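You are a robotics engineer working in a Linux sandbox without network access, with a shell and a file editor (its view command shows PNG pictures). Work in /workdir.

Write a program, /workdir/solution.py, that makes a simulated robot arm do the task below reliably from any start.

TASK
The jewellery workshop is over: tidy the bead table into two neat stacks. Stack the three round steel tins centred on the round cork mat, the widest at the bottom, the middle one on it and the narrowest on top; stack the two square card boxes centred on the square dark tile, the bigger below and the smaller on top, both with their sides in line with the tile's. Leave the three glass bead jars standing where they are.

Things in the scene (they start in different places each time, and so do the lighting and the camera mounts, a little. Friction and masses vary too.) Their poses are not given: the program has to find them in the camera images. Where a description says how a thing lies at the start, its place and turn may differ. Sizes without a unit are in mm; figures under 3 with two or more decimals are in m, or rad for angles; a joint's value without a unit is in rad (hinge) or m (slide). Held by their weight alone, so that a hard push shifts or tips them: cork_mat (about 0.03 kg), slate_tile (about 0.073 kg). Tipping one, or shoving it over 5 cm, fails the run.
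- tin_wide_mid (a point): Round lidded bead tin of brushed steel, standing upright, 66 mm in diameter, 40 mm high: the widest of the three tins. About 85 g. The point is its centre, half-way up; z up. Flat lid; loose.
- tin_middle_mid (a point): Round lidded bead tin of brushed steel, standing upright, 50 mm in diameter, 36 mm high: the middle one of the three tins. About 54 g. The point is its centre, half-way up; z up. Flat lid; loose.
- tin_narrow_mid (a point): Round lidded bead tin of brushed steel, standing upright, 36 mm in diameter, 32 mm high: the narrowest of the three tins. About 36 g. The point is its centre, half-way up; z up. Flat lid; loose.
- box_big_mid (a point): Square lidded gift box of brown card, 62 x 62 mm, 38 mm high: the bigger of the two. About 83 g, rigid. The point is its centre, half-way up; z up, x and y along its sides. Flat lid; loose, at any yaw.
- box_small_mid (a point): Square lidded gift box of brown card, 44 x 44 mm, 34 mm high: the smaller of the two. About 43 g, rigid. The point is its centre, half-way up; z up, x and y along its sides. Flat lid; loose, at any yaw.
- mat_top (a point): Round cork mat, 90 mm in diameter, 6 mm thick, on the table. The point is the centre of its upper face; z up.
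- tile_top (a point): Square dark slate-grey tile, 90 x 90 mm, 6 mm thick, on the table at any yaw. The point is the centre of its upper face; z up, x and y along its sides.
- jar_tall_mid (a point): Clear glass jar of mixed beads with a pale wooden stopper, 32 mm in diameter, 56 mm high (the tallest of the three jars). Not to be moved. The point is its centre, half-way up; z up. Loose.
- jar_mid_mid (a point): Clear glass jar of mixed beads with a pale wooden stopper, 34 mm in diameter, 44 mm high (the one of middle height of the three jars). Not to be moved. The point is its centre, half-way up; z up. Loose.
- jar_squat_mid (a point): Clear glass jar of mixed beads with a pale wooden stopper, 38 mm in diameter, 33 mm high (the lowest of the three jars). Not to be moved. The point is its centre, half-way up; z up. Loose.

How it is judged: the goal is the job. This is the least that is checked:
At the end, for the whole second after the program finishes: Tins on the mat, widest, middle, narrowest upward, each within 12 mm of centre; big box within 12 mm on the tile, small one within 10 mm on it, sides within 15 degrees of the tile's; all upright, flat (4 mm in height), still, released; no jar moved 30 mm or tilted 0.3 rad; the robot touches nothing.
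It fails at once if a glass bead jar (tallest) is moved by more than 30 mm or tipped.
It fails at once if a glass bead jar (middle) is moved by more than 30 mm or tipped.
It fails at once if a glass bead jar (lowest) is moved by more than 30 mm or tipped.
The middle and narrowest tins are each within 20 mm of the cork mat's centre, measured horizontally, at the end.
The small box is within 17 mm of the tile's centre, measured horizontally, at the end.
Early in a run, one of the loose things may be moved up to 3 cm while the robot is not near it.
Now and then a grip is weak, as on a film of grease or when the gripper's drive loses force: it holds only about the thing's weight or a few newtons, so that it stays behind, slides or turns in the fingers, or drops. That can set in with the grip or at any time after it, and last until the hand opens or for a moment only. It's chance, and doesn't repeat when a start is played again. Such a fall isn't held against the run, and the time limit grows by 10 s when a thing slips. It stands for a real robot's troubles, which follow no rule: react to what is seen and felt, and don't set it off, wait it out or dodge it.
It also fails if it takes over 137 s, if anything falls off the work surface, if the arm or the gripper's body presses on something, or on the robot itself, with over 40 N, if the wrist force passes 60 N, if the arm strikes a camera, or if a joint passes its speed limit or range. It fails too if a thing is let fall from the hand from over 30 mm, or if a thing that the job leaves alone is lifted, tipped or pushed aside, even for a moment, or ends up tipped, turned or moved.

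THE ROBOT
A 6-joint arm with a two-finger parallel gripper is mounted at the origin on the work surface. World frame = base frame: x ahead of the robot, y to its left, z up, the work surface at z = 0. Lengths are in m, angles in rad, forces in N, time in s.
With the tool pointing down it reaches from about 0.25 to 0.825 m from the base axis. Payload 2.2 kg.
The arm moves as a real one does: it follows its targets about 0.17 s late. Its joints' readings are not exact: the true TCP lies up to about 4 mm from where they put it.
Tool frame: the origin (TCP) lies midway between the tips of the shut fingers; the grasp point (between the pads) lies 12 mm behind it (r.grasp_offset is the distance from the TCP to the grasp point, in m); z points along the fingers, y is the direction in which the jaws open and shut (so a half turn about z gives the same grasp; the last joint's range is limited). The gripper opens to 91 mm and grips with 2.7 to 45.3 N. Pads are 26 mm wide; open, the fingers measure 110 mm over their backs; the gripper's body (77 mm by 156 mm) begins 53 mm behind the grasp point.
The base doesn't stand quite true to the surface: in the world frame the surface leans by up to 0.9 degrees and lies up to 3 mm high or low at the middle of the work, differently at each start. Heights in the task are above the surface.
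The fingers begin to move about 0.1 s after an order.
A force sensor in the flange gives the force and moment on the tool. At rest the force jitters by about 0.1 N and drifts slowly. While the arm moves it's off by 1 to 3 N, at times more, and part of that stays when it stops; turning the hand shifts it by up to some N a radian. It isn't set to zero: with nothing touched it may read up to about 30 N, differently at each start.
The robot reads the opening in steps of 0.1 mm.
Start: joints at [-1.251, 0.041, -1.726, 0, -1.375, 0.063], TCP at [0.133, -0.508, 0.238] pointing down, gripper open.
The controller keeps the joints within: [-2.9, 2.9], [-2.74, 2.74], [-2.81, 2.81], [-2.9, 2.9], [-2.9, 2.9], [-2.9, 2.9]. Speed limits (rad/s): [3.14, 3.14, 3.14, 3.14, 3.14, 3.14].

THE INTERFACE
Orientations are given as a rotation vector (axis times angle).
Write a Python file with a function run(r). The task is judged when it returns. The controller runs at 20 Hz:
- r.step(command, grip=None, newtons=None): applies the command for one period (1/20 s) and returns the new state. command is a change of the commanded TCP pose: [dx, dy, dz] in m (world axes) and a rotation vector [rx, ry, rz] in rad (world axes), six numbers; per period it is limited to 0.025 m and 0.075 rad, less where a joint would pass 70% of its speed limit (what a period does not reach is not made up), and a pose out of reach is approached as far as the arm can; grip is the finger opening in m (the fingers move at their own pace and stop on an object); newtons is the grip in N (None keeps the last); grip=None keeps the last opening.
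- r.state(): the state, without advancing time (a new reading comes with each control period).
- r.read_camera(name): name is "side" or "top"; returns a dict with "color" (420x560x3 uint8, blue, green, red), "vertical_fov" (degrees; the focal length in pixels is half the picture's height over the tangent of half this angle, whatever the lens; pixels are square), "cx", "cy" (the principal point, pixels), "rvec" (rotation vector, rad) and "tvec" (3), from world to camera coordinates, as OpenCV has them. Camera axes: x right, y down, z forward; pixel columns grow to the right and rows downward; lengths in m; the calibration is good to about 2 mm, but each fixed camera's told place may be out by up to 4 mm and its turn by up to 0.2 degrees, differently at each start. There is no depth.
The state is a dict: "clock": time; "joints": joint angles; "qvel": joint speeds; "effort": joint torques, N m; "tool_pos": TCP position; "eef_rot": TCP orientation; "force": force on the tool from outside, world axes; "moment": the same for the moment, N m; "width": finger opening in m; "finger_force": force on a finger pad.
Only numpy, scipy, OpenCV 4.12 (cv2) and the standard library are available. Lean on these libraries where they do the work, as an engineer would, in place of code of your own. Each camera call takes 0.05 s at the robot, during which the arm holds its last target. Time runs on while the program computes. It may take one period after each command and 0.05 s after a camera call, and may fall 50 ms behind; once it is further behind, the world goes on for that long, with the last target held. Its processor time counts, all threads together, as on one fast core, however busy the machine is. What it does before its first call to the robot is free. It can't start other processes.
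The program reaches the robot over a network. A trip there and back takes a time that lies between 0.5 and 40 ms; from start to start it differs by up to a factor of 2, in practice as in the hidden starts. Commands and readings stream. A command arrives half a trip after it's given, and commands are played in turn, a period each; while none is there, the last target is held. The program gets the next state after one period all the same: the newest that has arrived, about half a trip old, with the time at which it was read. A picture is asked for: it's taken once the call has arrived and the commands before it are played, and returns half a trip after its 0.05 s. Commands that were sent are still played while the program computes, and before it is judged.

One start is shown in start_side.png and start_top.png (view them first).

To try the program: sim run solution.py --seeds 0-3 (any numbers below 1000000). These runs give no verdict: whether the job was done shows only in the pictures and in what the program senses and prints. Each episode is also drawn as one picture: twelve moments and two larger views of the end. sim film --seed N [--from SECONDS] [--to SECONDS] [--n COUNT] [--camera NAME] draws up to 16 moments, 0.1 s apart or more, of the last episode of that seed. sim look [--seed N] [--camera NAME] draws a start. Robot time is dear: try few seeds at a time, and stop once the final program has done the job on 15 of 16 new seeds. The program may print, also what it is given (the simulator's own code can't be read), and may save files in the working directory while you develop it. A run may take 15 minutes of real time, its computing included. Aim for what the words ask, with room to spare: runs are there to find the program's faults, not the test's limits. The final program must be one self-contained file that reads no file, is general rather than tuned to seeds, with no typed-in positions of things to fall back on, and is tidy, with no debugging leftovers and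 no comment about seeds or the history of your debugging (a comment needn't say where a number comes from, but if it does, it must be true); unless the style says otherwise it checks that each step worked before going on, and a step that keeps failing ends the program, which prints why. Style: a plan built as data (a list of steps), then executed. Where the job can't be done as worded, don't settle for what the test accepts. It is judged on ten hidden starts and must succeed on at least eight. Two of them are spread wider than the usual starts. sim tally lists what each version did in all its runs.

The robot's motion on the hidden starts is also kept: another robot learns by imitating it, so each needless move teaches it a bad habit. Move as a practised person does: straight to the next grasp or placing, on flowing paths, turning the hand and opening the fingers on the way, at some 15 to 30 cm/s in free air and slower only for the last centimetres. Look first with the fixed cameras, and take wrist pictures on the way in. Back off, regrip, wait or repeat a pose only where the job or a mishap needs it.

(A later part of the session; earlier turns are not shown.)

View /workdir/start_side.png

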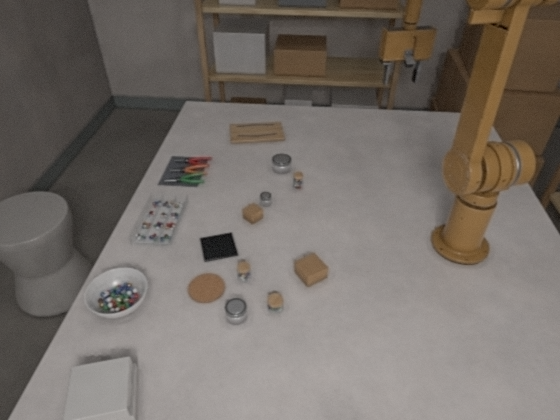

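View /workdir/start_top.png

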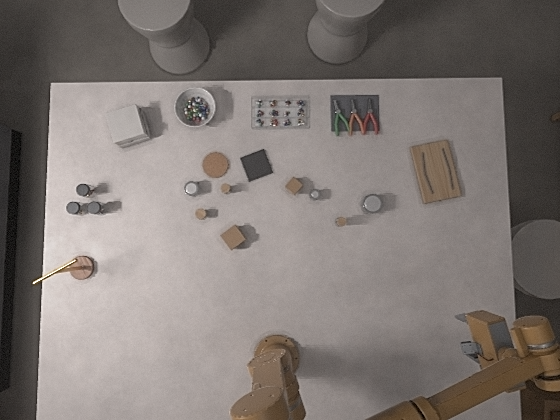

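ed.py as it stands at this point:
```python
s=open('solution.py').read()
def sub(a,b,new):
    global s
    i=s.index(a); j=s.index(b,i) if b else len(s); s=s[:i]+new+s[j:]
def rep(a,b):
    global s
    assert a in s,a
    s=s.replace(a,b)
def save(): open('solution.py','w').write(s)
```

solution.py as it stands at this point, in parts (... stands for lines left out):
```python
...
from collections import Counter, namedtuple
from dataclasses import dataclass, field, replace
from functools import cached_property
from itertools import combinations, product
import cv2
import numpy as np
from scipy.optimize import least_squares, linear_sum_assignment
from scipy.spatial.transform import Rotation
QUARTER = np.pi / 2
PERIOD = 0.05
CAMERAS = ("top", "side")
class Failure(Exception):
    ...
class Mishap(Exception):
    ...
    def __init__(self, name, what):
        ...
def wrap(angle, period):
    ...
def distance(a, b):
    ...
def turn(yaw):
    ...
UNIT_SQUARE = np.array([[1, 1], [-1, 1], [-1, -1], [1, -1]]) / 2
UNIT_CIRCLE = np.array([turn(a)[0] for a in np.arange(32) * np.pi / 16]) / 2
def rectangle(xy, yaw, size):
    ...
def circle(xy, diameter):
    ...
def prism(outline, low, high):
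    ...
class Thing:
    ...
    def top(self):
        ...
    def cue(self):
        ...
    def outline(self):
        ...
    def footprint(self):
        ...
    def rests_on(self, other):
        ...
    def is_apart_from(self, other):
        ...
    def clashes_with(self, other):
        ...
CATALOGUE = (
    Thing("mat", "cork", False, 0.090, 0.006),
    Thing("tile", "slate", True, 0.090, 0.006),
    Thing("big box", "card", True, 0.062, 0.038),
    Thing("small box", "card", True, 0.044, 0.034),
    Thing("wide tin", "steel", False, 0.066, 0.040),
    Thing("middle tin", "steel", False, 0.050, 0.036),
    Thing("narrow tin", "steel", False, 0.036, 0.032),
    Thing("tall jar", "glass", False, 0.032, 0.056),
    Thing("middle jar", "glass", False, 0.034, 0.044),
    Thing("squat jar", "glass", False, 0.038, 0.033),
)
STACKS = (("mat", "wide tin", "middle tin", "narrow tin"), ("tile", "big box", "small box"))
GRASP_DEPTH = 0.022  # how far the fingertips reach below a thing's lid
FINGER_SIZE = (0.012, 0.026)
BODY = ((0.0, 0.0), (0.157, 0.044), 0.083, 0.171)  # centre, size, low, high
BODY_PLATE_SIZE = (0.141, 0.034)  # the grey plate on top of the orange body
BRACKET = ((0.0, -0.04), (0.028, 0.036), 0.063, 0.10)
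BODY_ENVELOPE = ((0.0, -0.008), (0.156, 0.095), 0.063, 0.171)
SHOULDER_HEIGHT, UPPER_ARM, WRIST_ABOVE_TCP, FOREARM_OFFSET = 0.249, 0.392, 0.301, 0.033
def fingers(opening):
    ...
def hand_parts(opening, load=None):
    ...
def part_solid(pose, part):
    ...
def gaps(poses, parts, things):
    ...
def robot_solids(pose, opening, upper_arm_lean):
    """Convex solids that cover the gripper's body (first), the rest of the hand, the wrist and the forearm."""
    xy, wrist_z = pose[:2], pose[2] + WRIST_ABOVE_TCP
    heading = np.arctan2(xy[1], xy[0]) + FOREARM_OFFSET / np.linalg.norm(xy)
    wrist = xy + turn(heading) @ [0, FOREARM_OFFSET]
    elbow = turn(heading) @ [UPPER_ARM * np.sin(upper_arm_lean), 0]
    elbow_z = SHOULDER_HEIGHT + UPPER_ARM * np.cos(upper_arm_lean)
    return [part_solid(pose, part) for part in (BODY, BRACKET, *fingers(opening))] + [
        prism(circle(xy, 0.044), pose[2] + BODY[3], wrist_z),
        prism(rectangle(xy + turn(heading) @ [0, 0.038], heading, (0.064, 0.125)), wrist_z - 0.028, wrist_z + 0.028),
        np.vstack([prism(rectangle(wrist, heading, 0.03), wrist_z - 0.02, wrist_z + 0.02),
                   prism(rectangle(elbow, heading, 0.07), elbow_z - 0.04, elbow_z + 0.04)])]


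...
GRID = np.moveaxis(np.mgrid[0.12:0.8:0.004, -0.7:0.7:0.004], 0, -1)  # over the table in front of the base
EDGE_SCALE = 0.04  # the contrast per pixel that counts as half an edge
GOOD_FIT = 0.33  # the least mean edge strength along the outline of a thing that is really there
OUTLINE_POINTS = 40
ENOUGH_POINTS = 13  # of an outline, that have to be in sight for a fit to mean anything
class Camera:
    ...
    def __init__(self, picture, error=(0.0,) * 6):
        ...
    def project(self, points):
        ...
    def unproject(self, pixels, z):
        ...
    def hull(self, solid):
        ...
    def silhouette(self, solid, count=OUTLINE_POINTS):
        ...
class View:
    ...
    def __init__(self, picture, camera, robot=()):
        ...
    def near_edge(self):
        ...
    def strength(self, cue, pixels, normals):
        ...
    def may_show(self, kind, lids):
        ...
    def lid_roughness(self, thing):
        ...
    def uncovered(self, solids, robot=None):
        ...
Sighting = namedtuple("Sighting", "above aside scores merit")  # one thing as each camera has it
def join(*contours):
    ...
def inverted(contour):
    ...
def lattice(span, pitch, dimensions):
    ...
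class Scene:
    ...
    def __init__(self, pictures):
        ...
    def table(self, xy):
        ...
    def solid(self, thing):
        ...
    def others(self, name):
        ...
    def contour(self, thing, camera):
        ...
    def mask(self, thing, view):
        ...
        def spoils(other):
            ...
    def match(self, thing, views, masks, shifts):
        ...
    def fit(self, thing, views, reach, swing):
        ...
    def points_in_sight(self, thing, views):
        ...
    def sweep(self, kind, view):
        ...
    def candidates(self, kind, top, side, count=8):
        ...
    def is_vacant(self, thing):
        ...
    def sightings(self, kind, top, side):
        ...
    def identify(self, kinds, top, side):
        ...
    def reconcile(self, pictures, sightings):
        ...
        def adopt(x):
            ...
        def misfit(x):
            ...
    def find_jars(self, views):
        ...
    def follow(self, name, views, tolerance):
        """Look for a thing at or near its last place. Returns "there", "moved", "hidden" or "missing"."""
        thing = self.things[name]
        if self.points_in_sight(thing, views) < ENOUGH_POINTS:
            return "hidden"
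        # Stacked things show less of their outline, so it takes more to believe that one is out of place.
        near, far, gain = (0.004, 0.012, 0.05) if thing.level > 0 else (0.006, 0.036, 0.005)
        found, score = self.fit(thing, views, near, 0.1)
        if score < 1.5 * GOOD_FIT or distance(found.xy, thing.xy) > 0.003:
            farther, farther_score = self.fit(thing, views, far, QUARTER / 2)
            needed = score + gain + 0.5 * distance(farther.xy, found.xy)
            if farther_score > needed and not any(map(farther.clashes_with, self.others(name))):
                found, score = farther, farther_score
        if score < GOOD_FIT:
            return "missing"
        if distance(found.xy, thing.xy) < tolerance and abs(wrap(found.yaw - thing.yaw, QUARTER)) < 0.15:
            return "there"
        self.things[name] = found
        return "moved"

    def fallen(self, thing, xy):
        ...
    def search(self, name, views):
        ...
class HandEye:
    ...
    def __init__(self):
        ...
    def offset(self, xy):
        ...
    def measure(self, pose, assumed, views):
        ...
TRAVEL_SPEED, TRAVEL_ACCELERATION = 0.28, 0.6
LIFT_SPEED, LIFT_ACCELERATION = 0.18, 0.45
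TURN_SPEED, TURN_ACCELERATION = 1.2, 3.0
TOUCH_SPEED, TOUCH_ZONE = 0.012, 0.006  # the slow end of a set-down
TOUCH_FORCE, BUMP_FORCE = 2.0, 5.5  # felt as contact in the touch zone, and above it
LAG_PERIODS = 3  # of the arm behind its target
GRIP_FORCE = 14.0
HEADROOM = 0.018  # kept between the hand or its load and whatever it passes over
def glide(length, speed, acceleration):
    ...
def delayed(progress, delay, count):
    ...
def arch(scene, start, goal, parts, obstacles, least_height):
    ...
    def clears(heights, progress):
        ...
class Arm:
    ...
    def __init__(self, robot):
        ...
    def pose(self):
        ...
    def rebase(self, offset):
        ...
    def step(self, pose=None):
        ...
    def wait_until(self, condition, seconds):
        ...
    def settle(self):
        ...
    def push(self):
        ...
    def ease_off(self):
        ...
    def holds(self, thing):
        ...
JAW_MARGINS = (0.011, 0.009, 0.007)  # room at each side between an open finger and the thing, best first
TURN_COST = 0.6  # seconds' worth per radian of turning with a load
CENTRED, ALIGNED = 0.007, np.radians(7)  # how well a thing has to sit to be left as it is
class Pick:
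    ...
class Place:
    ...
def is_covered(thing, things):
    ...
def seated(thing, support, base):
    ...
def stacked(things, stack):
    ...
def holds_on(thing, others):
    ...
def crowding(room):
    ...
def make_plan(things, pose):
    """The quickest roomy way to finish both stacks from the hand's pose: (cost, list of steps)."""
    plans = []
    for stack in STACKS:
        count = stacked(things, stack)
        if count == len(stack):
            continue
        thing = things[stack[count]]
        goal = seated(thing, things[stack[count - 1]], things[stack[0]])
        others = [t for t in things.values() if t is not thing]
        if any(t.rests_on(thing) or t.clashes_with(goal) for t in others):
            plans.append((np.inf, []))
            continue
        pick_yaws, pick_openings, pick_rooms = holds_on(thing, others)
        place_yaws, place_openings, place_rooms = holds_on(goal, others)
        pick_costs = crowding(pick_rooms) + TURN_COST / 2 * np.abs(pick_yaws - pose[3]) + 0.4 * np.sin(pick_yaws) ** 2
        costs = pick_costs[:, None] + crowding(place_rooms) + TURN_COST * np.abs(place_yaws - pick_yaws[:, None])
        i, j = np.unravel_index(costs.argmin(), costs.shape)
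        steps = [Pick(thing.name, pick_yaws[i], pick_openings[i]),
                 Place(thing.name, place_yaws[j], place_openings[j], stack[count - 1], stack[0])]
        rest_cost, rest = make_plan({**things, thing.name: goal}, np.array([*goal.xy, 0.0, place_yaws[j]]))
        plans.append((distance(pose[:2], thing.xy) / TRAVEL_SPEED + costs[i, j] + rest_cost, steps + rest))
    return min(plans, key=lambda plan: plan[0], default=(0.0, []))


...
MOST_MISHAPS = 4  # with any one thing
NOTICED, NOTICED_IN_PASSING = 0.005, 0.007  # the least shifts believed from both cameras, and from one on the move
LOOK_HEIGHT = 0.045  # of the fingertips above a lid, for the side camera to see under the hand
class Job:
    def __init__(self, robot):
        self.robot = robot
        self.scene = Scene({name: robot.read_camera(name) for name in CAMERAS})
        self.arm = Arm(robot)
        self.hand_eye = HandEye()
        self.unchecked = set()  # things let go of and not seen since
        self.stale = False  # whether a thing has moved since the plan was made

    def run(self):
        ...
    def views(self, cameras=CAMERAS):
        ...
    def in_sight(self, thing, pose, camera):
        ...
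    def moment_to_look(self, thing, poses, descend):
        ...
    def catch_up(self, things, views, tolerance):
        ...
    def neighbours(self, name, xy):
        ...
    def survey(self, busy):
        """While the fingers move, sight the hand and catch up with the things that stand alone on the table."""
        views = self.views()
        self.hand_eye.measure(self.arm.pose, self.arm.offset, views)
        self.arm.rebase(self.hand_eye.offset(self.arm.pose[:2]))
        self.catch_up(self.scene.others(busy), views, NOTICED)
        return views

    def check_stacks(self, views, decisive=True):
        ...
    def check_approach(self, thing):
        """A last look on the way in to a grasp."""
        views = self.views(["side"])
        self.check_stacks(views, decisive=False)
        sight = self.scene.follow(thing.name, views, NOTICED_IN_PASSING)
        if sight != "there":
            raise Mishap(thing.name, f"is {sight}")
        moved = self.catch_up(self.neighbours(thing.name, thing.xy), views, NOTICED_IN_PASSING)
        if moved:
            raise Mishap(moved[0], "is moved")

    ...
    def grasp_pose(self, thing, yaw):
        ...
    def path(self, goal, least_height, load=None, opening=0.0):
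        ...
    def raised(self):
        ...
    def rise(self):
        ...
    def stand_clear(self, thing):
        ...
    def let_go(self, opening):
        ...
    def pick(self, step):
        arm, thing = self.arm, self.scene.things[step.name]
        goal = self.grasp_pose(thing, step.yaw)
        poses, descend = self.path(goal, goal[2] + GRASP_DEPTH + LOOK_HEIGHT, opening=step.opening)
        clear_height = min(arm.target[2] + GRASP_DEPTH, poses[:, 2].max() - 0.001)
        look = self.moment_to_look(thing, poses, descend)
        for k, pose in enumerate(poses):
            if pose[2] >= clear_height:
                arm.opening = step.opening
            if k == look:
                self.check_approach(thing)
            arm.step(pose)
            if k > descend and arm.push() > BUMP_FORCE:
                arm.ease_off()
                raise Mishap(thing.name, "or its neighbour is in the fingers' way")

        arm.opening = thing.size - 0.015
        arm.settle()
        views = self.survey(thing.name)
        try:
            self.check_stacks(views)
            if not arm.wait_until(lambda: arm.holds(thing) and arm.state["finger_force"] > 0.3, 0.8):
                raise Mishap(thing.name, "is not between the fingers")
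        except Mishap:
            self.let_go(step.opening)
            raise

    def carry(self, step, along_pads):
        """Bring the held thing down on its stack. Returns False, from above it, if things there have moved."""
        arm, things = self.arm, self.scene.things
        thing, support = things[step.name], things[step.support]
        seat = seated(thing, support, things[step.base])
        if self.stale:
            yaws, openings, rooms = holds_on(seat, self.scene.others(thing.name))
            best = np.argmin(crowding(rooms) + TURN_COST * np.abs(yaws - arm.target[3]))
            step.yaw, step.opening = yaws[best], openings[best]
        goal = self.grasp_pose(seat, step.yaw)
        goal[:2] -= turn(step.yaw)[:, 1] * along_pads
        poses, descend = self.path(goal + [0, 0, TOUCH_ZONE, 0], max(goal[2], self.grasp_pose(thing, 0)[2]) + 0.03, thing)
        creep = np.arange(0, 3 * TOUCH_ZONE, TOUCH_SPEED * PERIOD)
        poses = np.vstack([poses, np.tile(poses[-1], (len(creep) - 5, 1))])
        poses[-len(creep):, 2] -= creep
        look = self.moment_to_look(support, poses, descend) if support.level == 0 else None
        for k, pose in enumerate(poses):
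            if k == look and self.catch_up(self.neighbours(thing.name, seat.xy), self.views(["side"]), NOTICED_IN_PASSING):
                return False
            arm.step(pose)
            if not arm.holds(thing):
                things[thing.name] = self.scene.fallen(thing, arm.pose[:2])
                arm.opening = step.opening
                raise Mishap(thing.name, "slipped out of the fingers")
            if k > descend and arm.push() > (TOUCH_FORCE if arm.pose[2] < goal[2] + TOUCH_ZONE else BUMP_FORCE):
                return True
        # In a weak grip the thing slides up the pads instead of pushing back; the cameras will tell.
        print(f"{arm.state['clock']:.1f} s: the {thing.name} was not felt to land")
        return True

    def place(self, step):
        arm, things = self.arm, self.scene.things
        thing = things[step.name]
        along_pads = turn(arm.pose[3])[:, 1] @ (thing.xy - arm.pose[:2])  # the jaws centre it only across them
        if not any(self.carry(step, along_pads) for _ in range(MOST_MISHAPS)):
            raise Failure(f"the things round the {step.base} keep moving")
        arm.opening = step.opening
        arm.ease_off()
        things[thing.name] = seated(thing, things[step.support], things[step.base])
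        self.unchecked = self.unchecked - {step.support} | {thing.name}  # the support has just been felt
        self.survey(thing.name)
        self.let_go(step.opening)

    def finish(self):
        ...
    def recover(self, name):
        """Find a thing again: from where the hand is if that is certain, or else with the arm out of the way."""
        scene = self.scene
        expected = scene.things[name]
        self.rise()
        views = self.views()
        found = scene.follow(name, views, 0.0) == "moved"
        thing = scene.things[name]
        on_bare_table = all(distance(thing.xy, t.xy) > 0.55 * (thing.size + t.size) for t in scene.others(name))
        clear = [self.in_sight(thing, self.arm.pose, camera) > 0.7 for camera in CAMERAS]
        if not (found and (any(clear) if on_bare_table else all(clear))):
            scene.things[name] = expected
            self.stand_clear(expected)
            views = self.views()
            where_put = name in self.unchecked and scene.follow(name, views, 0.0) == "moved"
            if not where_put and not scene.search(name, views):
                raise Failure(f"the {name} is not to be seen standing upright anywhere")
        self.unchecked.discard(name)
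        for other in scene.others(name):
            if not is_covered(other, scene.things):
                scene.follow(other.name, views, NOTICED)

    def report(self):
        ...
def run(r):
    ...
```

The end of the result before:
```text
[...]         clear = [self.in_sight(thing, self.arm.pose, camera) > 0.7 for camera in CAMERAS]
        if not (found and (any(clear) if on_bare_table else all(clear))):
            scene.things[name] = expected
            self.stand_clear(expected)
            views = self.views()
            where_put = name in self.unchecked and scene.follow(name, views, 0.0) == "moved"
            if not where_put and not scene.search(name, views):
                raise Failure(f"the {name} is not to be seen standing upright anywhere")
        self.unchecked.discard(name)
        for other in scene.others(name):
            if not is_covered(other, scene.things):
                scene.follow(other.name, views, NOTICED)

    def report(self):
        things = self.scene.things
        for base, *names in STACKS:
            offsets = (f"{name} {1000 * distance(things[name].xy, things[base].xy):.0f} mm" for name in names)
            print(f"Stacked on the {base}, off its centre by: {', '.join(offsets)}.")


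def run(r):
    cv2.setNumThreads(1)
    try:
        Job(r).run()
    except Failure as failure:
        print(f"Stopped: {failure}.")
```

```bash
cd /workdir; python3 - <<'E'
from ed import *
rep('''            if farther_score > needed and not any(''','''            well_seen = self.points_in_sight(farther, views) > 1.4 * ENOUGH_POINTS
            if farther_score > needed and well_seen and not any(''')
rep("rectangle(elbow, heading, 0.07), elbow_z - 0.04, elbow_z + 0.04","rectangle(elbow, heading, 0.09), elbow_z - 0.05, elbow_z + 0.05")
rep("        self.stale = False  # whether","        self.last_survey = []\n        self.stale = False  # whether")
rep("        views = self.views()\n        self.hand_eye","        views = self.last_survey = self.views()\n        self.hand_eye")
rep("views, NOTICED)\n        return views\n","views, NOTICED)\n")
rep("        views = self.survey(thing.name)\n        try:\n            self.check_stacks(views)","        self.survey(thing.name)\n        try:\n            self.check_stacks(self.last_survey)")
rep("def carry(self, step, along_pads)","def carry(self, step, in_hand)")
rep("turn(step.yaw)[:, 1] * along_pads","turn(step.yaw) @ in_hand")
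sub("        along_pads = turn","            raise Failure(f\"the things round",'''        jaws, pads = turn(arm.pose[3]).T
        in_hand = [0.0, pads @ (thing.xy - arm.pose[:2])]  # closing centres it between the pads but not along them
        if thing.rests_on(things[step.support]):  # setting it straight: aim a little against the earlier miss
            in_hand[0] = np.clip(jaws @ (thing.xy - things[step.base].xy) / 2, -0.003, 0.003)
        if not any(self.carry(step, in_hand) for _ in range(MOST_MISHAPS)):
''')
rep("        poses, descend = self.path(goal + [0, 0, TOUCH_ZONE, 0], max(goal[2], self.grasp_pose(thing, 0)[2]) + 0.03, thing)\n","        least_height = max(goal[2], self.grasp_pose(thing, step.yaw)[2]) + 0.03\n        poses, descend = self.path(goal + [0, 0, TOUCH_ZONE, 0], least_height, load=thing)\n")
rep('''            if k == look and self.catch_up(self.neighbours(thing.name, seat.xy), self.views(["side"]), NOTICED_IN_PASSING):''','''            if k == look and self.catch_up(neighbours, self.views(["side"]), NOTICED_IN_PASSING):''')
rep("if support.level == 0 else None\n","if support.level == 0 else None\n        neighbours = self.neighbours(thing.name, seat.xy)\n")
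rep("        pick_costs = crowding(pick_rooms) + TURN_COST / 2 * np.abs(pick_yaws - pose[3]) + 0.4 * np.sin(pick_yaws) ** 2\n","        blocked_view = 0.4 * np.sin(pick_yaws) ** 2  # a finger between the thing and the side camera\n        pick_costs = crowding(pick_rooms) + TURN_COST / 2 * np.abs(pick_yaws - pose[3]) + blocked_view\n")
rep('raise Mishap(thing.name, f"is {sight}")','raise Mishap(thing.name, "has moved" if sight == "moved" else f"is {sight}")')
rep('"is moved"','"has moved"')
save()
E
awk 'length>120{print FILENAME":"FNR}' solution.py; sed -n '1,/^# -* motion/p' solution.py; sim run solution.py --seeds 1000-1003 | sed 's/(forces smoothed[^)]*)//'
```

```text
"""Tidy the bead table: stack the tins on the cork mat and the boxes on the tile.

The things are found by fitting their outlines to the edges in both fixed cameras. The job is
planned as a list of Pick and Place steps. Each step is checked by feel and by sight, and after
a mishap the rest is planned anew from what the cameras show.

A pose is (x, y, z, yaw): the TCP, pointing down, and the direction in which the jaws open.
"""
from collections import Counter, namedtuple
from dataclasses import dataclass, field, replace
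from functools import cached_property
from itertools import combinations, product

import cv2
import numpy as np
from scipy.optimize import least_squares, linear_sum_assignment
from scipy.spatial.transform import Rotation

QUARTER = np.pi / 2
PERIOD = 0.05
CAMERAS = ("top", "side")


class Failure(Exception):
    """The job cannot go on; the message says why."""


class Mishap(Exception):
    """A step did not work out, and the rest of the job has to be planned anew."""

    def __init__(self, name, what):
        super().__init__(f"the {name} {what}")
        self.name = name


# ---------------------------------------------------------------- geometry

def wrap(angle, period):
    """The equivalent of `angle` nearest to zero."""
    return (angle + period / 2) % period - period / 2


def distance(a, b):
    return np.linalg.norm(a - b, axis=-1)


def turn(yaw):
    return np.array([[np.cos(yaw), -np.sin(yaw)], [np.sin(yaw), np.cos(yaw)]])


UNIT_SQUARE = np.array([[1, 1], [-1, 1], [-1, -1], [1, -1]]) / 2
UNIT_CIRCLE = np.array([turn(a)[0] for a in np.arange(32) * np.pi / 16]) / 2


def rectangle(xy, yaw, size):
    return xy + (UNIT_SQUARE * size) @ turn(yaw).T


def circle(xy, diameter):
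    return xy + UNIT_CIRCLE * diameter


def prism(outline, low, high):
    """The corners of the upright solid over a flat outline."""
    return np.column_stack([np.tile(outline, (2, 1)), np.repeat([low, high], len(outline))])


# ---------------------------------------------------------------- the things

@dataclass(frozen=True, eq=False)
class Thing:
    name: str
    material: str
    square: bool
    size: float
    height: float
    xy: np.ndarray = field(default_factory=lambda: np.zeros(2))
    yaw: float = 0.0
    level: float = 0.0  # height of its underside above the table

    @property
    def top(self):
        return self.level + self.height

    @property
    def cue(self):
        """What sets it off from the table in a picture."""
        return "dark" if self.material in ("steel", "slate") else "brown"

    def outline(self):
        return rectangle(self.xy, self.yaw, self.size) if self.square else circle(self.xy, self.size)

    def footprint(self):
        """Points spread over the area that it covers."""
        rim = UNIT_CIRCLE / (2 * np.abs(UNIT_CIRCLE).max(axis=1, keepdims=True)) if self.square else UNIT_CIRCLE
        return self.xy + self.size * np.vstack([rim, rim[::4] / 2]) @ turn(self.yaw).T

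    def rests_on(self, other):
        return abs(self.level - other.top) < 0.001 and distance(self.xy, other.xy) < other.size / 2

    def is_apart_from(self, other):
        return distance(self.xy, other.xy) > 0.45 * (self.size + other.size)

    def clashes_with(self, other):
        """Whether the two would fill the same space; leaning on the mat's or tile's edge does not count."""
        shared_height = min(self.top, other.top) - max(self.level, other.level)
        return shared_height > 0.01 and distance(self.xy, other.xy) < 0.4 * (self.size + other.size)


CATALOGUE = (
    Thing("mat", "cork", False, 0.090, 0.006),
    Thing("tile", "slate", True, 0.090, 0.006),
    Thing("big box", "card", True, 0.062, 0.038),
    Thing("small box", "card", True, 0.044, 0.034),
    Thing("wide tin", "steel", False, 0.066, 0.040),
    Thing("middle tin", "steel", False, 0.050, 0.036),
    Thing("narrow tin", "steel", False, 0.036, 0.032),
    Thing("tall jar", "glass", False, 0.032, 0.056),
    Thing("middle jar", "glass", False, 0.034, 0.044),
    Thing("squat jar", "glass", False, 0.038, 0.033),
)
STACKS = (("mat", "wide tin", "middle tin", "narrow tin"), ("tile", "big box", "small box"))


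# ---------------------------------------------------------------- the robot's shape

GRASP_DEPTH = 0.022  # how far the fingertips reach below a thing's lid
FINGER_SIZE = (0.012, 0.026)
BODY = ((0.0, 0.0), (0.157, 0.044), 0.083, 0.171)  # centre, size, low, high
BODY_PLATE_SIZE = (0.141, 0.034)  # the grey plate on top of the orange body
BRACKET = ((0.0, -0.04), (0.028, 0.036), 0.063, 0.10)
BODY_ENVELOPE = ((0.0, -0.008), (0.156, 0.095), 0.063, 0.171)
SHOULDER_HEIGHT, UPPER_ARM, WRIST_ABOVE_TCP, FOREARM_OFFSET = 0.249, 0.392, 0.301, 0.033


def fingers(opening):
    """Parts of the hand are blocks (centre, size, low, high) about the TCP, their first axis along the jaws."""
    return [((side * (opening + FINGER_SIZE[0]) / 2, 0.0), FINGER_SIZE, 0.0, BODY[2]) for side in (-1, 1)]


def hand_parts(opening, load=None):
    """The blocks that have to be kept clear of things."""
    parts = fingers(opening) + [BODY_ENVELOPE]
    if load:
        parts.append(((0.0, 0.0), (load.size, load.size), GRASP_DEPTH - load.height, GRASP_DEPTH))
    return parts


def part_solid(pose, part):
    centre, size, low, high = part
    return prism(rectangle(pose[:2] + turn(pose[3]) @ centre, pose[3], size), pose[2] + low, pose[2] + high)


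def gaps(poses, parts, things):
    """Horizontal gaps between the hand's parts and the things, indexed by part, pose and thing."""
    offsets = np.array([t.footprint() for t in things]) - poses[:, None, None, :2]
    local = (offsets[..., 0] + 1j * offsets[..., 1]) * np.exp(-1j * poses[:, 3, None, None])
    result = []
    for centre, size, _, _ in parts:
        along = np.maximum(np.abs(local.real - centre[0]) - size[0] / 2, 0)
        across = np.maximum(np.abs(local.imag - centre[1]) - size[1] / 2, 0)
        result.append(np.sqrt((along ** 2 + across ** 2).min(axis=-1)))
    return np.array(result)


def robot_solids(pose, opening, upper_arm_lean):
    """Convex solids that cover the gripper's body (first), the rest of the hand, the wrist and the forearm."""
    xy, wrist_z = pose[:2], pose[2] + WRIST_ABOVE_TCP
    heading = np.arctan2(xy[1], xy[0]) + FOREARM_OFFSET / np.linalg.norm(xy)
    wrist = xy + turn(heading) @ [0, FOREARM_OFFSET]
    elbow = turn(heading) @ [UPPER_ARM * np.sin(upper_arm_lean), 0]
    elbow_z = SHOULDER_HEIGHT + UPPER_ARM * np.cos(upper_arm_lean)
    return [part_solid(pose, part) for part in (BODY, BRACKET, *fingers(opening))] + [
        prism(circle(xy, 0.044), pose[2] + BODY[3], wrist_z),
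        prism(rectangle(xy + turn(heading) @ [0, 0.038], heading, (0.064, 0.125)), wrist_z - 0.028, wrist_z + 0.028),
        np.vstack([prism(rectangle(wrist, heading, 0.03), wrist_z - 0.02, wrist_z + 0.02),
                   prism(rectangle(elbow, heading, 0.09), elbow_z - 0.05, elbow_z + 0.05)])]


# ---------------------------------------------------------------- vision

GRID = np.moveaxis(np.mgrid[0.12:0.8:0.004, -0.7:0.7:0.004], 0, -1)  # over the table in front of the base
EDGE_SCALE = 0.04  # the contrast per pixel that counts as half an edge
GOOD_FIT = 0.33  # the least mean edge strength along the outline of a thing that is really there
OUTLINE_POINTS = 40
ENOUGH_POINTS = 13  # of an outline, that have to be in sight for a fit to mean anything


class Camera:
    """Pinhole model; `error` is a small turn and shift of the told pose, in the camera's axes."""

    def __init__(self, picture, error=(0.0,) * 6):
        self.focal = picture["color"].shape[0] / 2 / np.tan(np.radians(picture["vertical_fov"]) / 2)
        self.centre = np.array([picture["cx"], picture["cy"]])
        nudge = cv2.Rodrigues(np.array(error[:3]))[0]
        self.rot = nudge @ cv2.Rodrigues(np.array(picture["rvec"], float))[0]
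        self.shift = nudge @ picture["tvec"] + error[3:]
        self.place = -self.rot.T @ self.shift
        self.overhead = self.rot[2, 2] < -0.9

    def project(self, points):
        local = points @ self.rot.T + self.shift
        return self.centre + self.focal * local[..., :2] / local[..., 2:]

    def unproject(self, pixels, z):
        rays = np.column_stack([(pixels - self.centre) / self.focal, np.ones(len(pixels))]) @ self.rot
        return (self.place + rays * (z - self.place[2]) / rays[:, 2:])[:, :2]

    def hull(self, solid):
        return cv2.convexHull(self.project(solid).astype(np.float32))[:, 0]

    def silhouette(self, solid, count=OUTLINE_POINTS):
        """Evenly spaced pixels round a convex solid, and the inward normals there."""
        hull = self.hull(solid)
        sides = np.diff(hull, axis=0, append=hull[:1])
        lengths = np.hypot(*sides.T)
        ends = np.cumsum(lengths)
        along = (np.arange(count) + 0.5) / count * ends[-1]
        i = np.searchsorted(ends, along)
        tangents = sides[i] / lengths[i, None]
        return hull[i] + tangents * (along - ends[i] + lengths[i])[:, None], tangents[:, ::-1] * [-1, 1]


class View:
    """One picture, reduced to the edges of brown and of dark patches, and the robot in it."""

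    def __init__(self, picture, camera, robot=()):
        self.camera, self.robot = camera, list(robot)
        image = cv2.GaussianBlur(picture["color"].astype(np.float32), (3, 3), 0.5)
        rows, cols = self.shape = image.shape[:2]
        table = np.median(image[rows // 3:3 * rows // 4:5, cols // 4:3 * cols // 4:5], axis=(0, 1))
        blue, _, red = (channel / white for channel, white in zip(cv2.split(image), table))
        self.tint = cv2.blur(np.abs(red - blue) / (0.5 + 0.5 * red), (5, 5))
        self.edges = {name: cv2.merge([cv2.Sobel(cue, -1, *order, scale=1 / 8) for order in ((1, 0), (0, 1))])
                      for name, cue in (("brown", 1.2 * (red - blue)), ("dark", -red))}

    @cached_property
    def near_edge(self):
        edges = cv2.magnitude(*cv2.split(self.edges["dark"])) > 0.75 * EDGE_SCALE
        return cv2.dilate(edges.astype(np.uint8), np.ones((33, 33)))

    def strength(self, cue, pixels, normals):
        """How clearly, from 0 to 1, a cue rises along the normals at rows of pixels."""
        nx, ny = normals.T.astype(np.float32)
        gx, gy = cv2.split(cv2.remap(self.edges[cue], pixels, None, cv2.INTER_LINEAR))
        contrast = np.maximum(gx * nx + gy * ny - 0.7 * np.abs(gx * ny - gy * nx), 0)
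        return contrast / (contrast + EDGE_SCALE)

    def may_show(self, kind, lids):
        """Whether rows of world points could be the middle of a thing's lid, going by colour."""
        pixels = self.camera.project(lids).astype(np.float32)
        tint = cv2.remap(self.tint, pixels, None, cv2.INTER_LINEAR)
        if kind.cue == "brown":
            return tint > 0.15
        return (tint < 0.17) & (cv2.remap(self.near_edge, pixels, None, cv2.INTER_NEAREST) > 0)

    def lid_roughness(self, thing):
        """Low on a real lid, which is plain; high on a heap of beads with a similar outline."""
        roughness = 0.0
        for cue, share, weight in (("brown", 0.6, 2.0), ("dark", 0.25, 1.0)):
            ring = self.camera.project(prism(circle(thing.xy, share * thing.size), thing.top, thing.top))
            edges = cv2.remap(self.edges[cue], ring[None].astype(np.float32), None, cv2.INTER_LINEAR)
            roughness += weight * np.linalg.norm(edges, axis=-1).mean()
        return roughness

    def uncovered(self, solids, robot=None):
        """A mask of the pixels that neither the robot nor any of the solids covers."""
        mask = np.ones(self.shape, np.uint8)
        for group, border in ((robot or self.robot, 5), (solids, 2)):
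            for solid in group:
                hull = np.rint(self.camera.hull(solid)).astype(np.int32)
                cv2.fillConvexPoly(mask, hull, 0)
                cv2.polylines(mask, [hull], True, 0, border)
        return mask


Sighting = namedtuple("Sighting", "above aside scores merit")  # one thing as each camera has it


def join(*contours):
    return tuple(np.vstack(arrays) for arrays in zip(*contours))


def inverted(contour):
    return contour[0], -contour[1]


def lattice(span, pitch, dimensions):
    """Shifts of up to `span` either way along each axis."""
    ticks = np.arange(-round(span / pitch), round(span / pitch) + 1) * pitch
    return np.stack(np.meshgrid(*dimensions * [ticks]), axis=-1).reshape(-1, dimensions)


class Scene:
    """Where the things are believed to be, and how the table and the cameras lie."""

    def __init__(self, pictures):
        self.plane = np.zeros(3)  # the table's height at the middle of the work, and its two slopes
        self.cameras = {name: Camera(pictures[name]) for name in CAMERAS}
        self.things = {}
        views = [View(pictures[name], self.cameras[name]) for name in CAMERAS]
        sightings = []
        for material in ("cork", "slate", "card", "steel"):
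            sightings += self.identify([kind for kind in CATALOGUE if kind.material == material], *views)
        self.reconcile(pictures, sightings)
        for name, view in zip(CAMERAS, views):
            view.camera = self.cameras[name]
        self.find_jars(views)

    def table(self, xy):
        """The height of the table in the world frame."""
        return self.plane[0] + (xy - [0.5, 0.0]) @ self.plane[1:]

    def solid(self, thing):
        z = self.table(thing.xy)
        return prism(thing.outline(), z + thing.level, z + thing.top)

    def others(self, name):
        return [t for t in self.things.values() if t.name != name]

    def contour(self, thing, camera):
        """A thing's edges in a picture: the cue that shows them, their pixels and the directions in which it rises."""
        high = self.table(thing.xy) + thing.top
        if thing.material == "glass":  # only the stopper shows well
            return "brown", *camera.silhouette(prism(circle(thing.xy, 0.9 * thing.size), high - 0.007, high))
        if thing.material in ("cork", "slate"):
            return thing.cue, *camera.silhouette(self.solid(thing))
        if camera.overhead:
            body = camera.silhouette(self.solid(thing))
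            face = thing.outline() if thing.square else circle(thing.xy, thing.size - 0.013)
            lid = camera.silhouette(prism(face, high, high))
            if not thing.square:  # a tin's lid is brighter than its rim, which tells it from a shadow
                return "dark", *(inverted(lid) if thing.level > 0 else join(body, inverted(lid)))
            if thing.level > 0:  # a stacked box is brighter than the tile, and than the shade round its foot
                return "dark", *inverted(join(body, lid))
            return "brown", *join(body, lid)
        if thing.level > 0.01:  # on one of its kind only the upper part stands out, and its edges are rounded
            high -= 0.002 if thing.square else 0.0
            pixels, normals = camera.silhouette(prism(thing.outline(), high - thing.height / 2, high))
            body = pixels[normals[:, 1] > -0.5], normals[normals[:, 1] > -0.5]
        else:
            body = camera.silhouette(self.solid(thing))
        if thing.square:
            return "brown", *body
        return "dark", *join(body, camera.silhouette(prism(thing.outline(), high, high), OUTLINE_POINTS // 2))

    def mask(self, thing, view):
        """Where a thing's edges can show: not behind something else, nor against its own colour."""
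        eye = view.camera.place[:2]

        def spoils(other):
            nearer = distance(other.xy, eye) < distance(thing.xy, eye)
            hides = other.level > thing.top - 0.001 or (nearer and other.top > thing.level + 0.01)
            blends = other.cue == thing.cue and not other.material == thing.material == "steel"
            return hides or (blends and not (view.camera.overhead and thing.level > 0))

        return view.uncovered([self.solid(other) for other in self.others(thing.name) if spoils(other)])

    def match(self, thing, views, masks, shifts):
        """The mean edge strength along a thing's outline, and the points in sight, for each shift."""
        middle = np.append(thing.xy, self.table(thing.xy) + thing.level + thing.height / 2)
        moved = middle + np.column_stack([shifts, shifts @ self.plane[1:]])
        strength = points = 0
        for view, mask in zip(views, masks):
            cue, pixels, normals = self.contour(thing, view.camera)
            moves = view.camera.project(moved) - view.camera.project(middle)
            pixels = pixels.astype(np.float32) + moves[:, None].astype(np.float32)
            in_sight = cv2.remap(mask, pixels, None, cv2.INTER_NEAREST)
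            strength = strength + (in_sight * view.strength(cue, pixels, normals)).sum(axis=1)
            points = points + in_sight.sum(axis=1)
        return strength / np.maximum(points, ENOUGH_POINTS), points

    def fit(self, thing, views, reach, swing):
        """The best pose within `reach` and `swing` of the thing's, and its score."""
        masks = [self.mask(thing, view) for view in views]
        stages = [(reach, 0.003, swing, 0.26)] if reach > 0.01 else []
        stages += [(min(reach, 0.006), 0.002, min(swing, 0.2), 0.1), (0.002, 0.0005, min(swing, 0.06), 0.02)]
        for span, pitch, arc, arc_pitch in stages:
            shifts = lattice(span, pitch, 2)
            yaws = thing.yaw + lattice(arc if thing.square else 0.0, arc_pitch, 1).ravel()
            scores = np.array([self.match(replace(thing, yaw=yaw), views, masks, shifts)[0] for yaw in yaws])
            i, j = np.unravel_index(scores.argmax(), scores.shape)
            thing = replace(thing, xy=thing.xy + shifts[j], yaw=yaws[i])
        return thing, scores[i, j]

    def points_in_sight(self, thing, views):
        return int(self.match(thing, views, [self.mask(thing, view) for view in views], np.zeros((1, 2)))[1][0])

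    def sweep(self, kind, view):
        """The best score and yaw of a kind of thing at each point of the work area's grid."""
        radius = np.linalg.norm(GRID, axis=-1)
        lids = np.dstack([GRID, self.table(GRID) + kind.top])
        possible = (radius > 0.25) & (radius < 0.81) & view.may_show(kind, lids)
        yaws = np.arange(6) * QUARTER / 6 if kind.square else np.zeros(1)
        scores = np.zeros((*radius.shape, len(yaws)), np.float32)
        mask = view.uncovered([])
        block = 45  # within a block of the grid the outline hardly changes shape
        for i, j in product(range(0, GRID.shape[0], block), range(0, GRID.shape[1], block)):
            cell = np.s_[i:i + block, j:j + block]
            places = GRID[cell][possible[cell]]
            for k, yaw in enumerate(yaws if len(places) else []):
                model = replace(kind, xy=places.mean(axis=0), yaw=yaw)
                score, points = self.match(model, [view], [mask], places - model.xy)
                scores[cell][possible[cell], k] = score * np.minimum(points / OUTLINE_POINTS, 1)
        return scores.max(axis=-1), yaws[scores.argmax(axis=-1)]

    def candidates(self, kind, top, side, count=8):
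        """The likeliest places of a kind of thing."""
        scores, yaws = self.sweep(kind, top)
        if kind.material == "steel":  # from above alone, a shadow can look more like a tin than a tin in glare
            scores = scores * cv2.dilate(self.sweep(kind, side)[0], np.ones((7, 7))) ** 1.5
        peaks = np.argwhere((scores == cv2.dilate(scores, np.ones((9, 9)))) & (scores > 0))
        return [replace(kind, xy=GRID[i, j], yaw=yaws[i, j])
                for i, j in peaks[np.argsort(-scores[tuple(peaks.T)])[:count]]]

    def is_vacant(self, thing):
        return all(map(thing.is_apart_from, self.things.values()))

    def sightings(self, kind, top, side):
        """The plausible fits of a kind of thing, made in each view alone as the cameras still disagree."""
        found = []
        for guess in filter(self.is_vacant, self.candidates(kind, top, side)):
            above, top_score = self.fit(guess, [top], 0.012, 0.1)
            aside, side_score = self.fit(replace(guess, yaw=above.yaw), [side], 0.018, 0.0)
            disagreement = max(distance(above.xy, aside.xy) - 0.012, 0)
            merit = top_score ** 0.4 * side_score ** 0.6 - 5 * disagreement - 0.7 * side.lid_roughness(aside)
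            if merit > 0.75 * GOOD_FIT and top.may_show(kind, np.array([[[*above.xy, above.top]]])):
                found.append(Sighting(above, aside, (top_score, side_score), merit))
        return found

    def identify(self, kinds, top, side):
        """Find things that look alike, each in a place of its own."""
        choices = [choice for choice in product(*(self.sightings(kind, top, side) for kind in kinds))
                   if all(a.above.is_apart_from(b.above) for a, b in combinations(choice, 2))]
        if not choices:
            raise Failure("cannot find all of: " + ", ".join(kind.name for kind in kinds))
        best = max(choices, key=lambda choice: sum(s.merit for s in choice))
        self.things.update({s.above.name: s.above for s in best})
        return best

    def reconcile(self, pictures, sightings):
        """Adjust the cameras, the table's plane and the things' places until both pictures agree."""
        heights = np.array([s.above.height / 2 for s in sightings])
        seen = [self.cameras["top"].project(np.column_stack([[s.above.xy for s in sightings], heights])),
                self.cameras["side"].project(np.column_stack([[s.aside.xy for s in sightings], heights]))]
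        pixel_spread = np.interp([s.scores for s in sightings], (GOOD_FIT, 0.48), (1.5, 0.25)).T[..., None]
        spread = np.array(2 * (3 * [0.0015] + 3 * [0.002]) + [0.002, 0.008, 0.008])  # of two cameras and the plane

        def adopt(x):
            errors, places = x[:15] * spread, x[15:].reshape(-1, 2)
            self.cameras = {name: Camera(pictures[name], errors[6 * k:6 * k + 6]) for k, name in enumerate(CAMERAS)}
            self.plane = errors[12:]
            return places

        def misfit(x):
            places = adopt(x)
            points = np.column_stack([places, self.table(places) + heights])
            off = [self.cameras[name].project(points) - pixels for name, pixels in zip(CAMERAS, seen)]
            return np.append(off / pixel_spread, x[:15])

        start = np.append(np.zeros(15), [s.above.xy for s in sightings])
        solution = least_squares(misfit, start, loss="soft_l1", f_scale=2.0, x_scale="jac", ftol=1e-3)
        for s, xy in zip(sightings, adopt(solution.x)):
            self.things[s.above.name] = replace(s.above, xy=xy)

    def find_jars(self, views):
        """The jars look alike from above; their heights, which take both cameras, tell them apart."""
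        jars = [kind for kind in CATALOGUE if kind.material == "glass"]
        fits = [[self.fit(replace(kind, xy=guess.xy), views, 0.012, 0.0) for kind in jars]
                for guess in filter(self.is_vacant, self.candidates(jars[1], *views, count=10))]
        fits = [row for row in fits if any(score > GOOD_FIT and self.is_vacant(jar) for jar, score in row)]
        if len(fits) < len(jars):
            raise Failure(f"only {len(fits)} of the jars are to be seen")
        for i, j in zip(*linear_sum_assignment([[score for _, score in row] for row in fits], maximize=True)):
            self.things[jars[j].name] = fits[i][j][0]

    def follow(self, name, views, tolerance):
        """Look for a thing at or near its last place. Returns "there", "moved", "hidden" or "missing"."""
        thing = self.things[name]
        if self.points_in_sight(thing, views) < ENOUGH_POINTS:
            return "hidden"
        # Stacked things show less of their outline, so it takes more to believe that one is out of place.
        near, far, gain = (0.004, 0.012, 0.05) if thing.level > 0 else (0.006, 0.036, 0.005)
        found, score = self.fit(thing, views, near, 0.1)
        if score < 1.5 * GOOD_FIT or distance(found.xy, thing.xy) > 0.003:
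            farther, farther_score = self.fit(thing, views, far, QUARTER / 2)
            needed = score + gain + 0.5 * distance(farther.xy, found.xy)
            well_seen = self.points_in_sight(farther, views) > 1.4 * ENOUGH_POINTS
            if farther_score > needed and well_seen and not any(map(farther.clashes_with, self.others(name))):
                found, score = farther, farther_score
        if score < GOOD_FIT:
            return "missing"
        if distance(found.xy, thing.xy) < tolerance and abs(wrap(found.yaw - thing.yaw, QUARTER)) < 0.15:
            return "there"
        self.things[name] = found
        return "moved"

    def fallen(self, thing, xy):
        """The thing as it would stand after coming down at a place."""
        level = max([t.top for t in self.others(thing.name) if distance(t.xy, xy) < t.size / 2], default=0.0)
        return replace(thing, xy=xy, level=level)

    def search(self, name, views):
        """Look for a lost thing anywhere on the table or on top of another. Returns whether it is there."""
        lost, others = self.things[name], self.others(name)
        guesses = self.candidates(replace(lost, level=0.0), *views) + [lost]
        guesses += [replace(lost, xy=t.xy) for t in others if t.size > lost.size]
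        fits = []
        for guess in guesses:
            found, score = self.fit(self.fallen(guess, guess.xy), views, 0.018, QUARTER / 2)
            score *= min(self.points_in_sight(found, views) / (1.5 * OUTLINE_POINTS), 1)
            supported = found.level == self.fallen(found, found.xy).level
            if score > GOOD_FIT and supported and not any(map(found.clashes_with, others)):
                doubt = 0.3 * distance(found.xy, lost.xy) + 0.7 * views[1].lid_roughness(found)
                fits.append((score - doubt, found))
        if fits:
            self.things[name] = max(fits, key=lambda f: f[0])[1]
        return bool(fits)


class HandEye:
    """How far the hand, as the cameras see it, is from where the arm reports it."""

    def __init__(self):
        self.sightings = []  # (xy, offset, weight)

    def offset(self, xy):
        """The mean of the sightings, the near ones counting most."""
        if not self.sightings:
            return np.zeros(3)
        places, offsets, weights = map(np.array, zip(*self.sightings))
        return np.average(offsets, axis=0, weights=weights / (distance(places, xy) ** 2 + 0.15 ** 2))

    def measure(self, pose, assumed, views):
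        """Fit the gripper's body in pictures of the hand at rest; `pose` includes the `assumed` offset."""
        plate = part_solid(pose, (BODY[0], BODY_PLATE_SIZE, BODY[3], BODY[3]))
        contours = []
        for view in views:
            pixels, normals = view.camera.silhouette(plate, 48)
            pixels, normals = join(view.camera.silhouette(part_solid(pose, BODY), 80), (pixels, -normals))
            mask = view.uncovered([], robot=view.robot[1:])
            in_sight = cv2.remap(mask, pixels[None].astype(np.float32), None, cv2.INTER_NEAREST)[0] > 0
            if in_sight.any():
                contours.append((view, pixels[in_sight], normals[in_sight]))
        if not contours:
            return
        middle = part_solid(pose, BODY).mean(axis=0)
        best = expected = self.offset(pose[:2])
        for span, pitch in ((0.009, 0.003), (0.002, 0.0007)):
            offsets = best + lattice(span, pitch, 3)
            strength = 0
            for view, pixels, normals in contours:
                moves = view.camera.project(middle + offsets - assumed) - view.camera.project(middle)
                strength += view.strength("brown", (pixels + moves[:, None]).astype(np.float32), normals).sum(axis=1)
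            i = np.argmax(strength - (distance(offsets, expected) / 0.007) ** 2)
            best = offsets[i]
        if strength[i] > 0.2 * sum(len(pixels) for _, pixels, _ in contours):
            self.sightings.append((pose[:2], best, strength[i] ** 2))


# ---------------------------------------------------------------- motion
seed 1000: ran (30.82 s, 0.74 s of it while the program computed)
  peaks : {'wrist_N': 15.38, 'joint_speed': 0.21}
  printed:
    Stacked on the mat, off its centre by: wide tin 5 mm, middle tin 3 mm, narrow tin 2 mm.
    Stacked on the tile, off its centre by: big box 2 mm, small box 6 mm.
seed 1001: ran (35.11 s, 0.92 s of it while the program computed)
  peaks : {'wrist_N': 9.32, 'joint_speed': 0.38}
  printed:
    23.4 s: the small box slipped out of the fingers
    Stacked on the mat, off its centre by: wide tin 3 mm, middle tin 3 mm, narrow tin 1 mm.
    Stacked on the tile, off its centre by: big box 3 mm, small box 3 mm.
seed 1002: ran (33.9 s, 1.07 s of it while the program computed)
  peaks : {'wrist_N': 13.15, 'joint_speed': 0.34}
  printed:
    2.8 s: the narrow tin has moved
    Stacked on the mat, off its centre by: wide tin 3 mm, middle tin 1 mm, narrow tin 3 mm.
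    Stacked on the tile, off its centre by: big box 3 mm, small box 6 mm.
seed 1003: ran (35.56 s, 1.11 s of it while the program computed)
  peaks : {'wrist_N': 11.66, 'joint_speed': 0.45}
  printed:
    32.5 s: the narrow tin does not seem to sit neatly
    Stopped: the narrow tin is not to be seen standing upright anywhere.
seed 1000 drawn, picture: /workdir/pics/film_63_1000.png
seed 1001 drawn, picture: /workdir/pics/film_63_1001.png
seed 1002 drawn, picture: /workdir/pics/film_63_1002.png
seed 1003 drawn, picture: /workdir/pics/film_63_1003.png
4 run
```

View /workdir/pics/film_63_1003.png

```bash
cd /workdir; sim film --seed 1003 --from 30.5 --to 35 --n 12 --camera side
```

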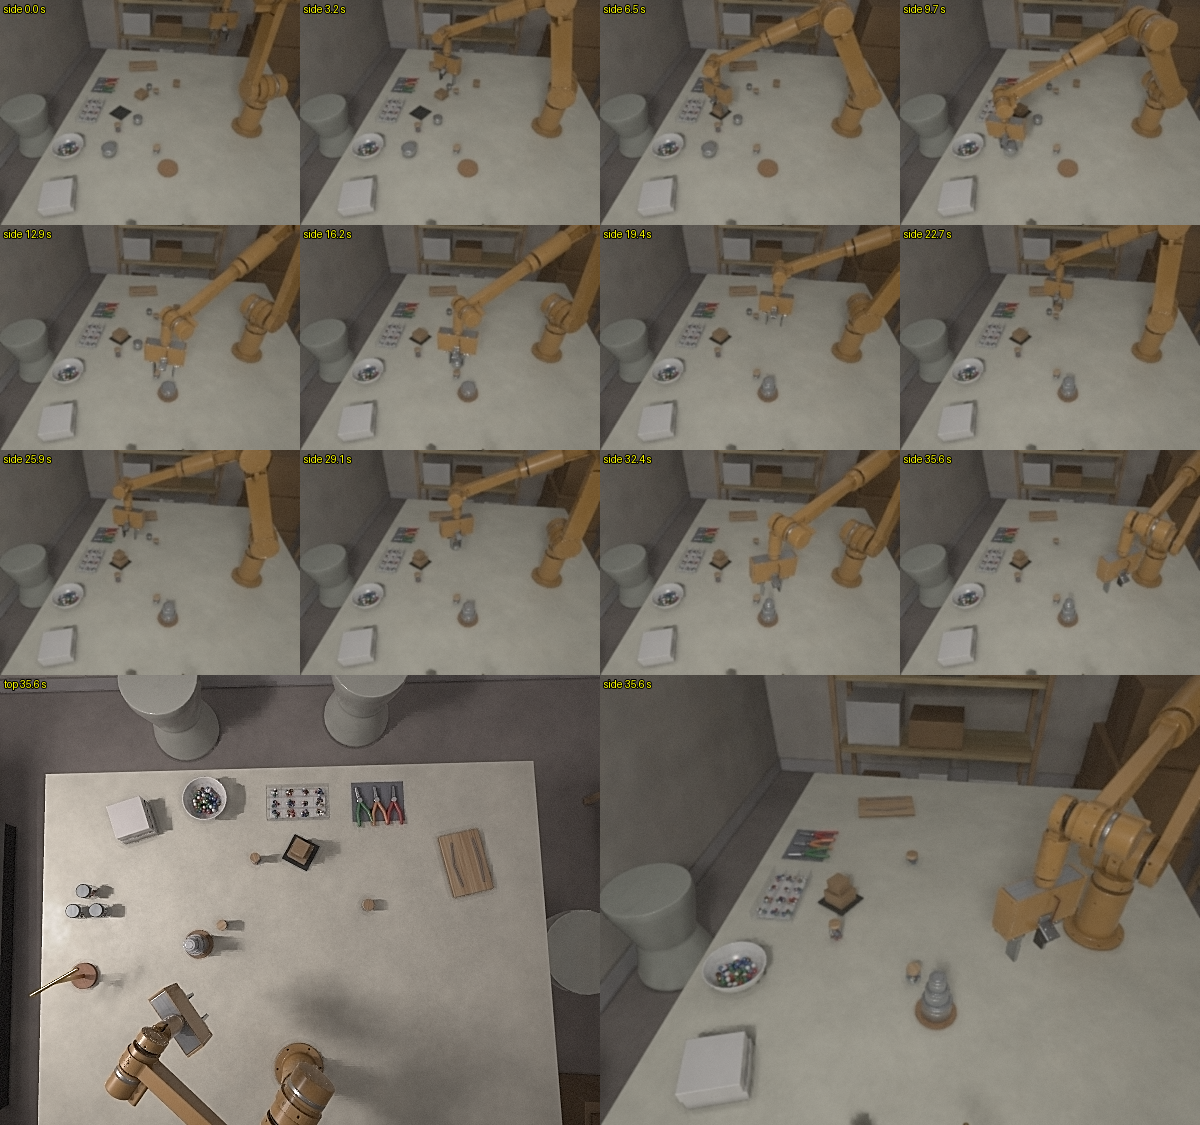

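```text
picture: /workdir/pics/part_0_1003.png
```

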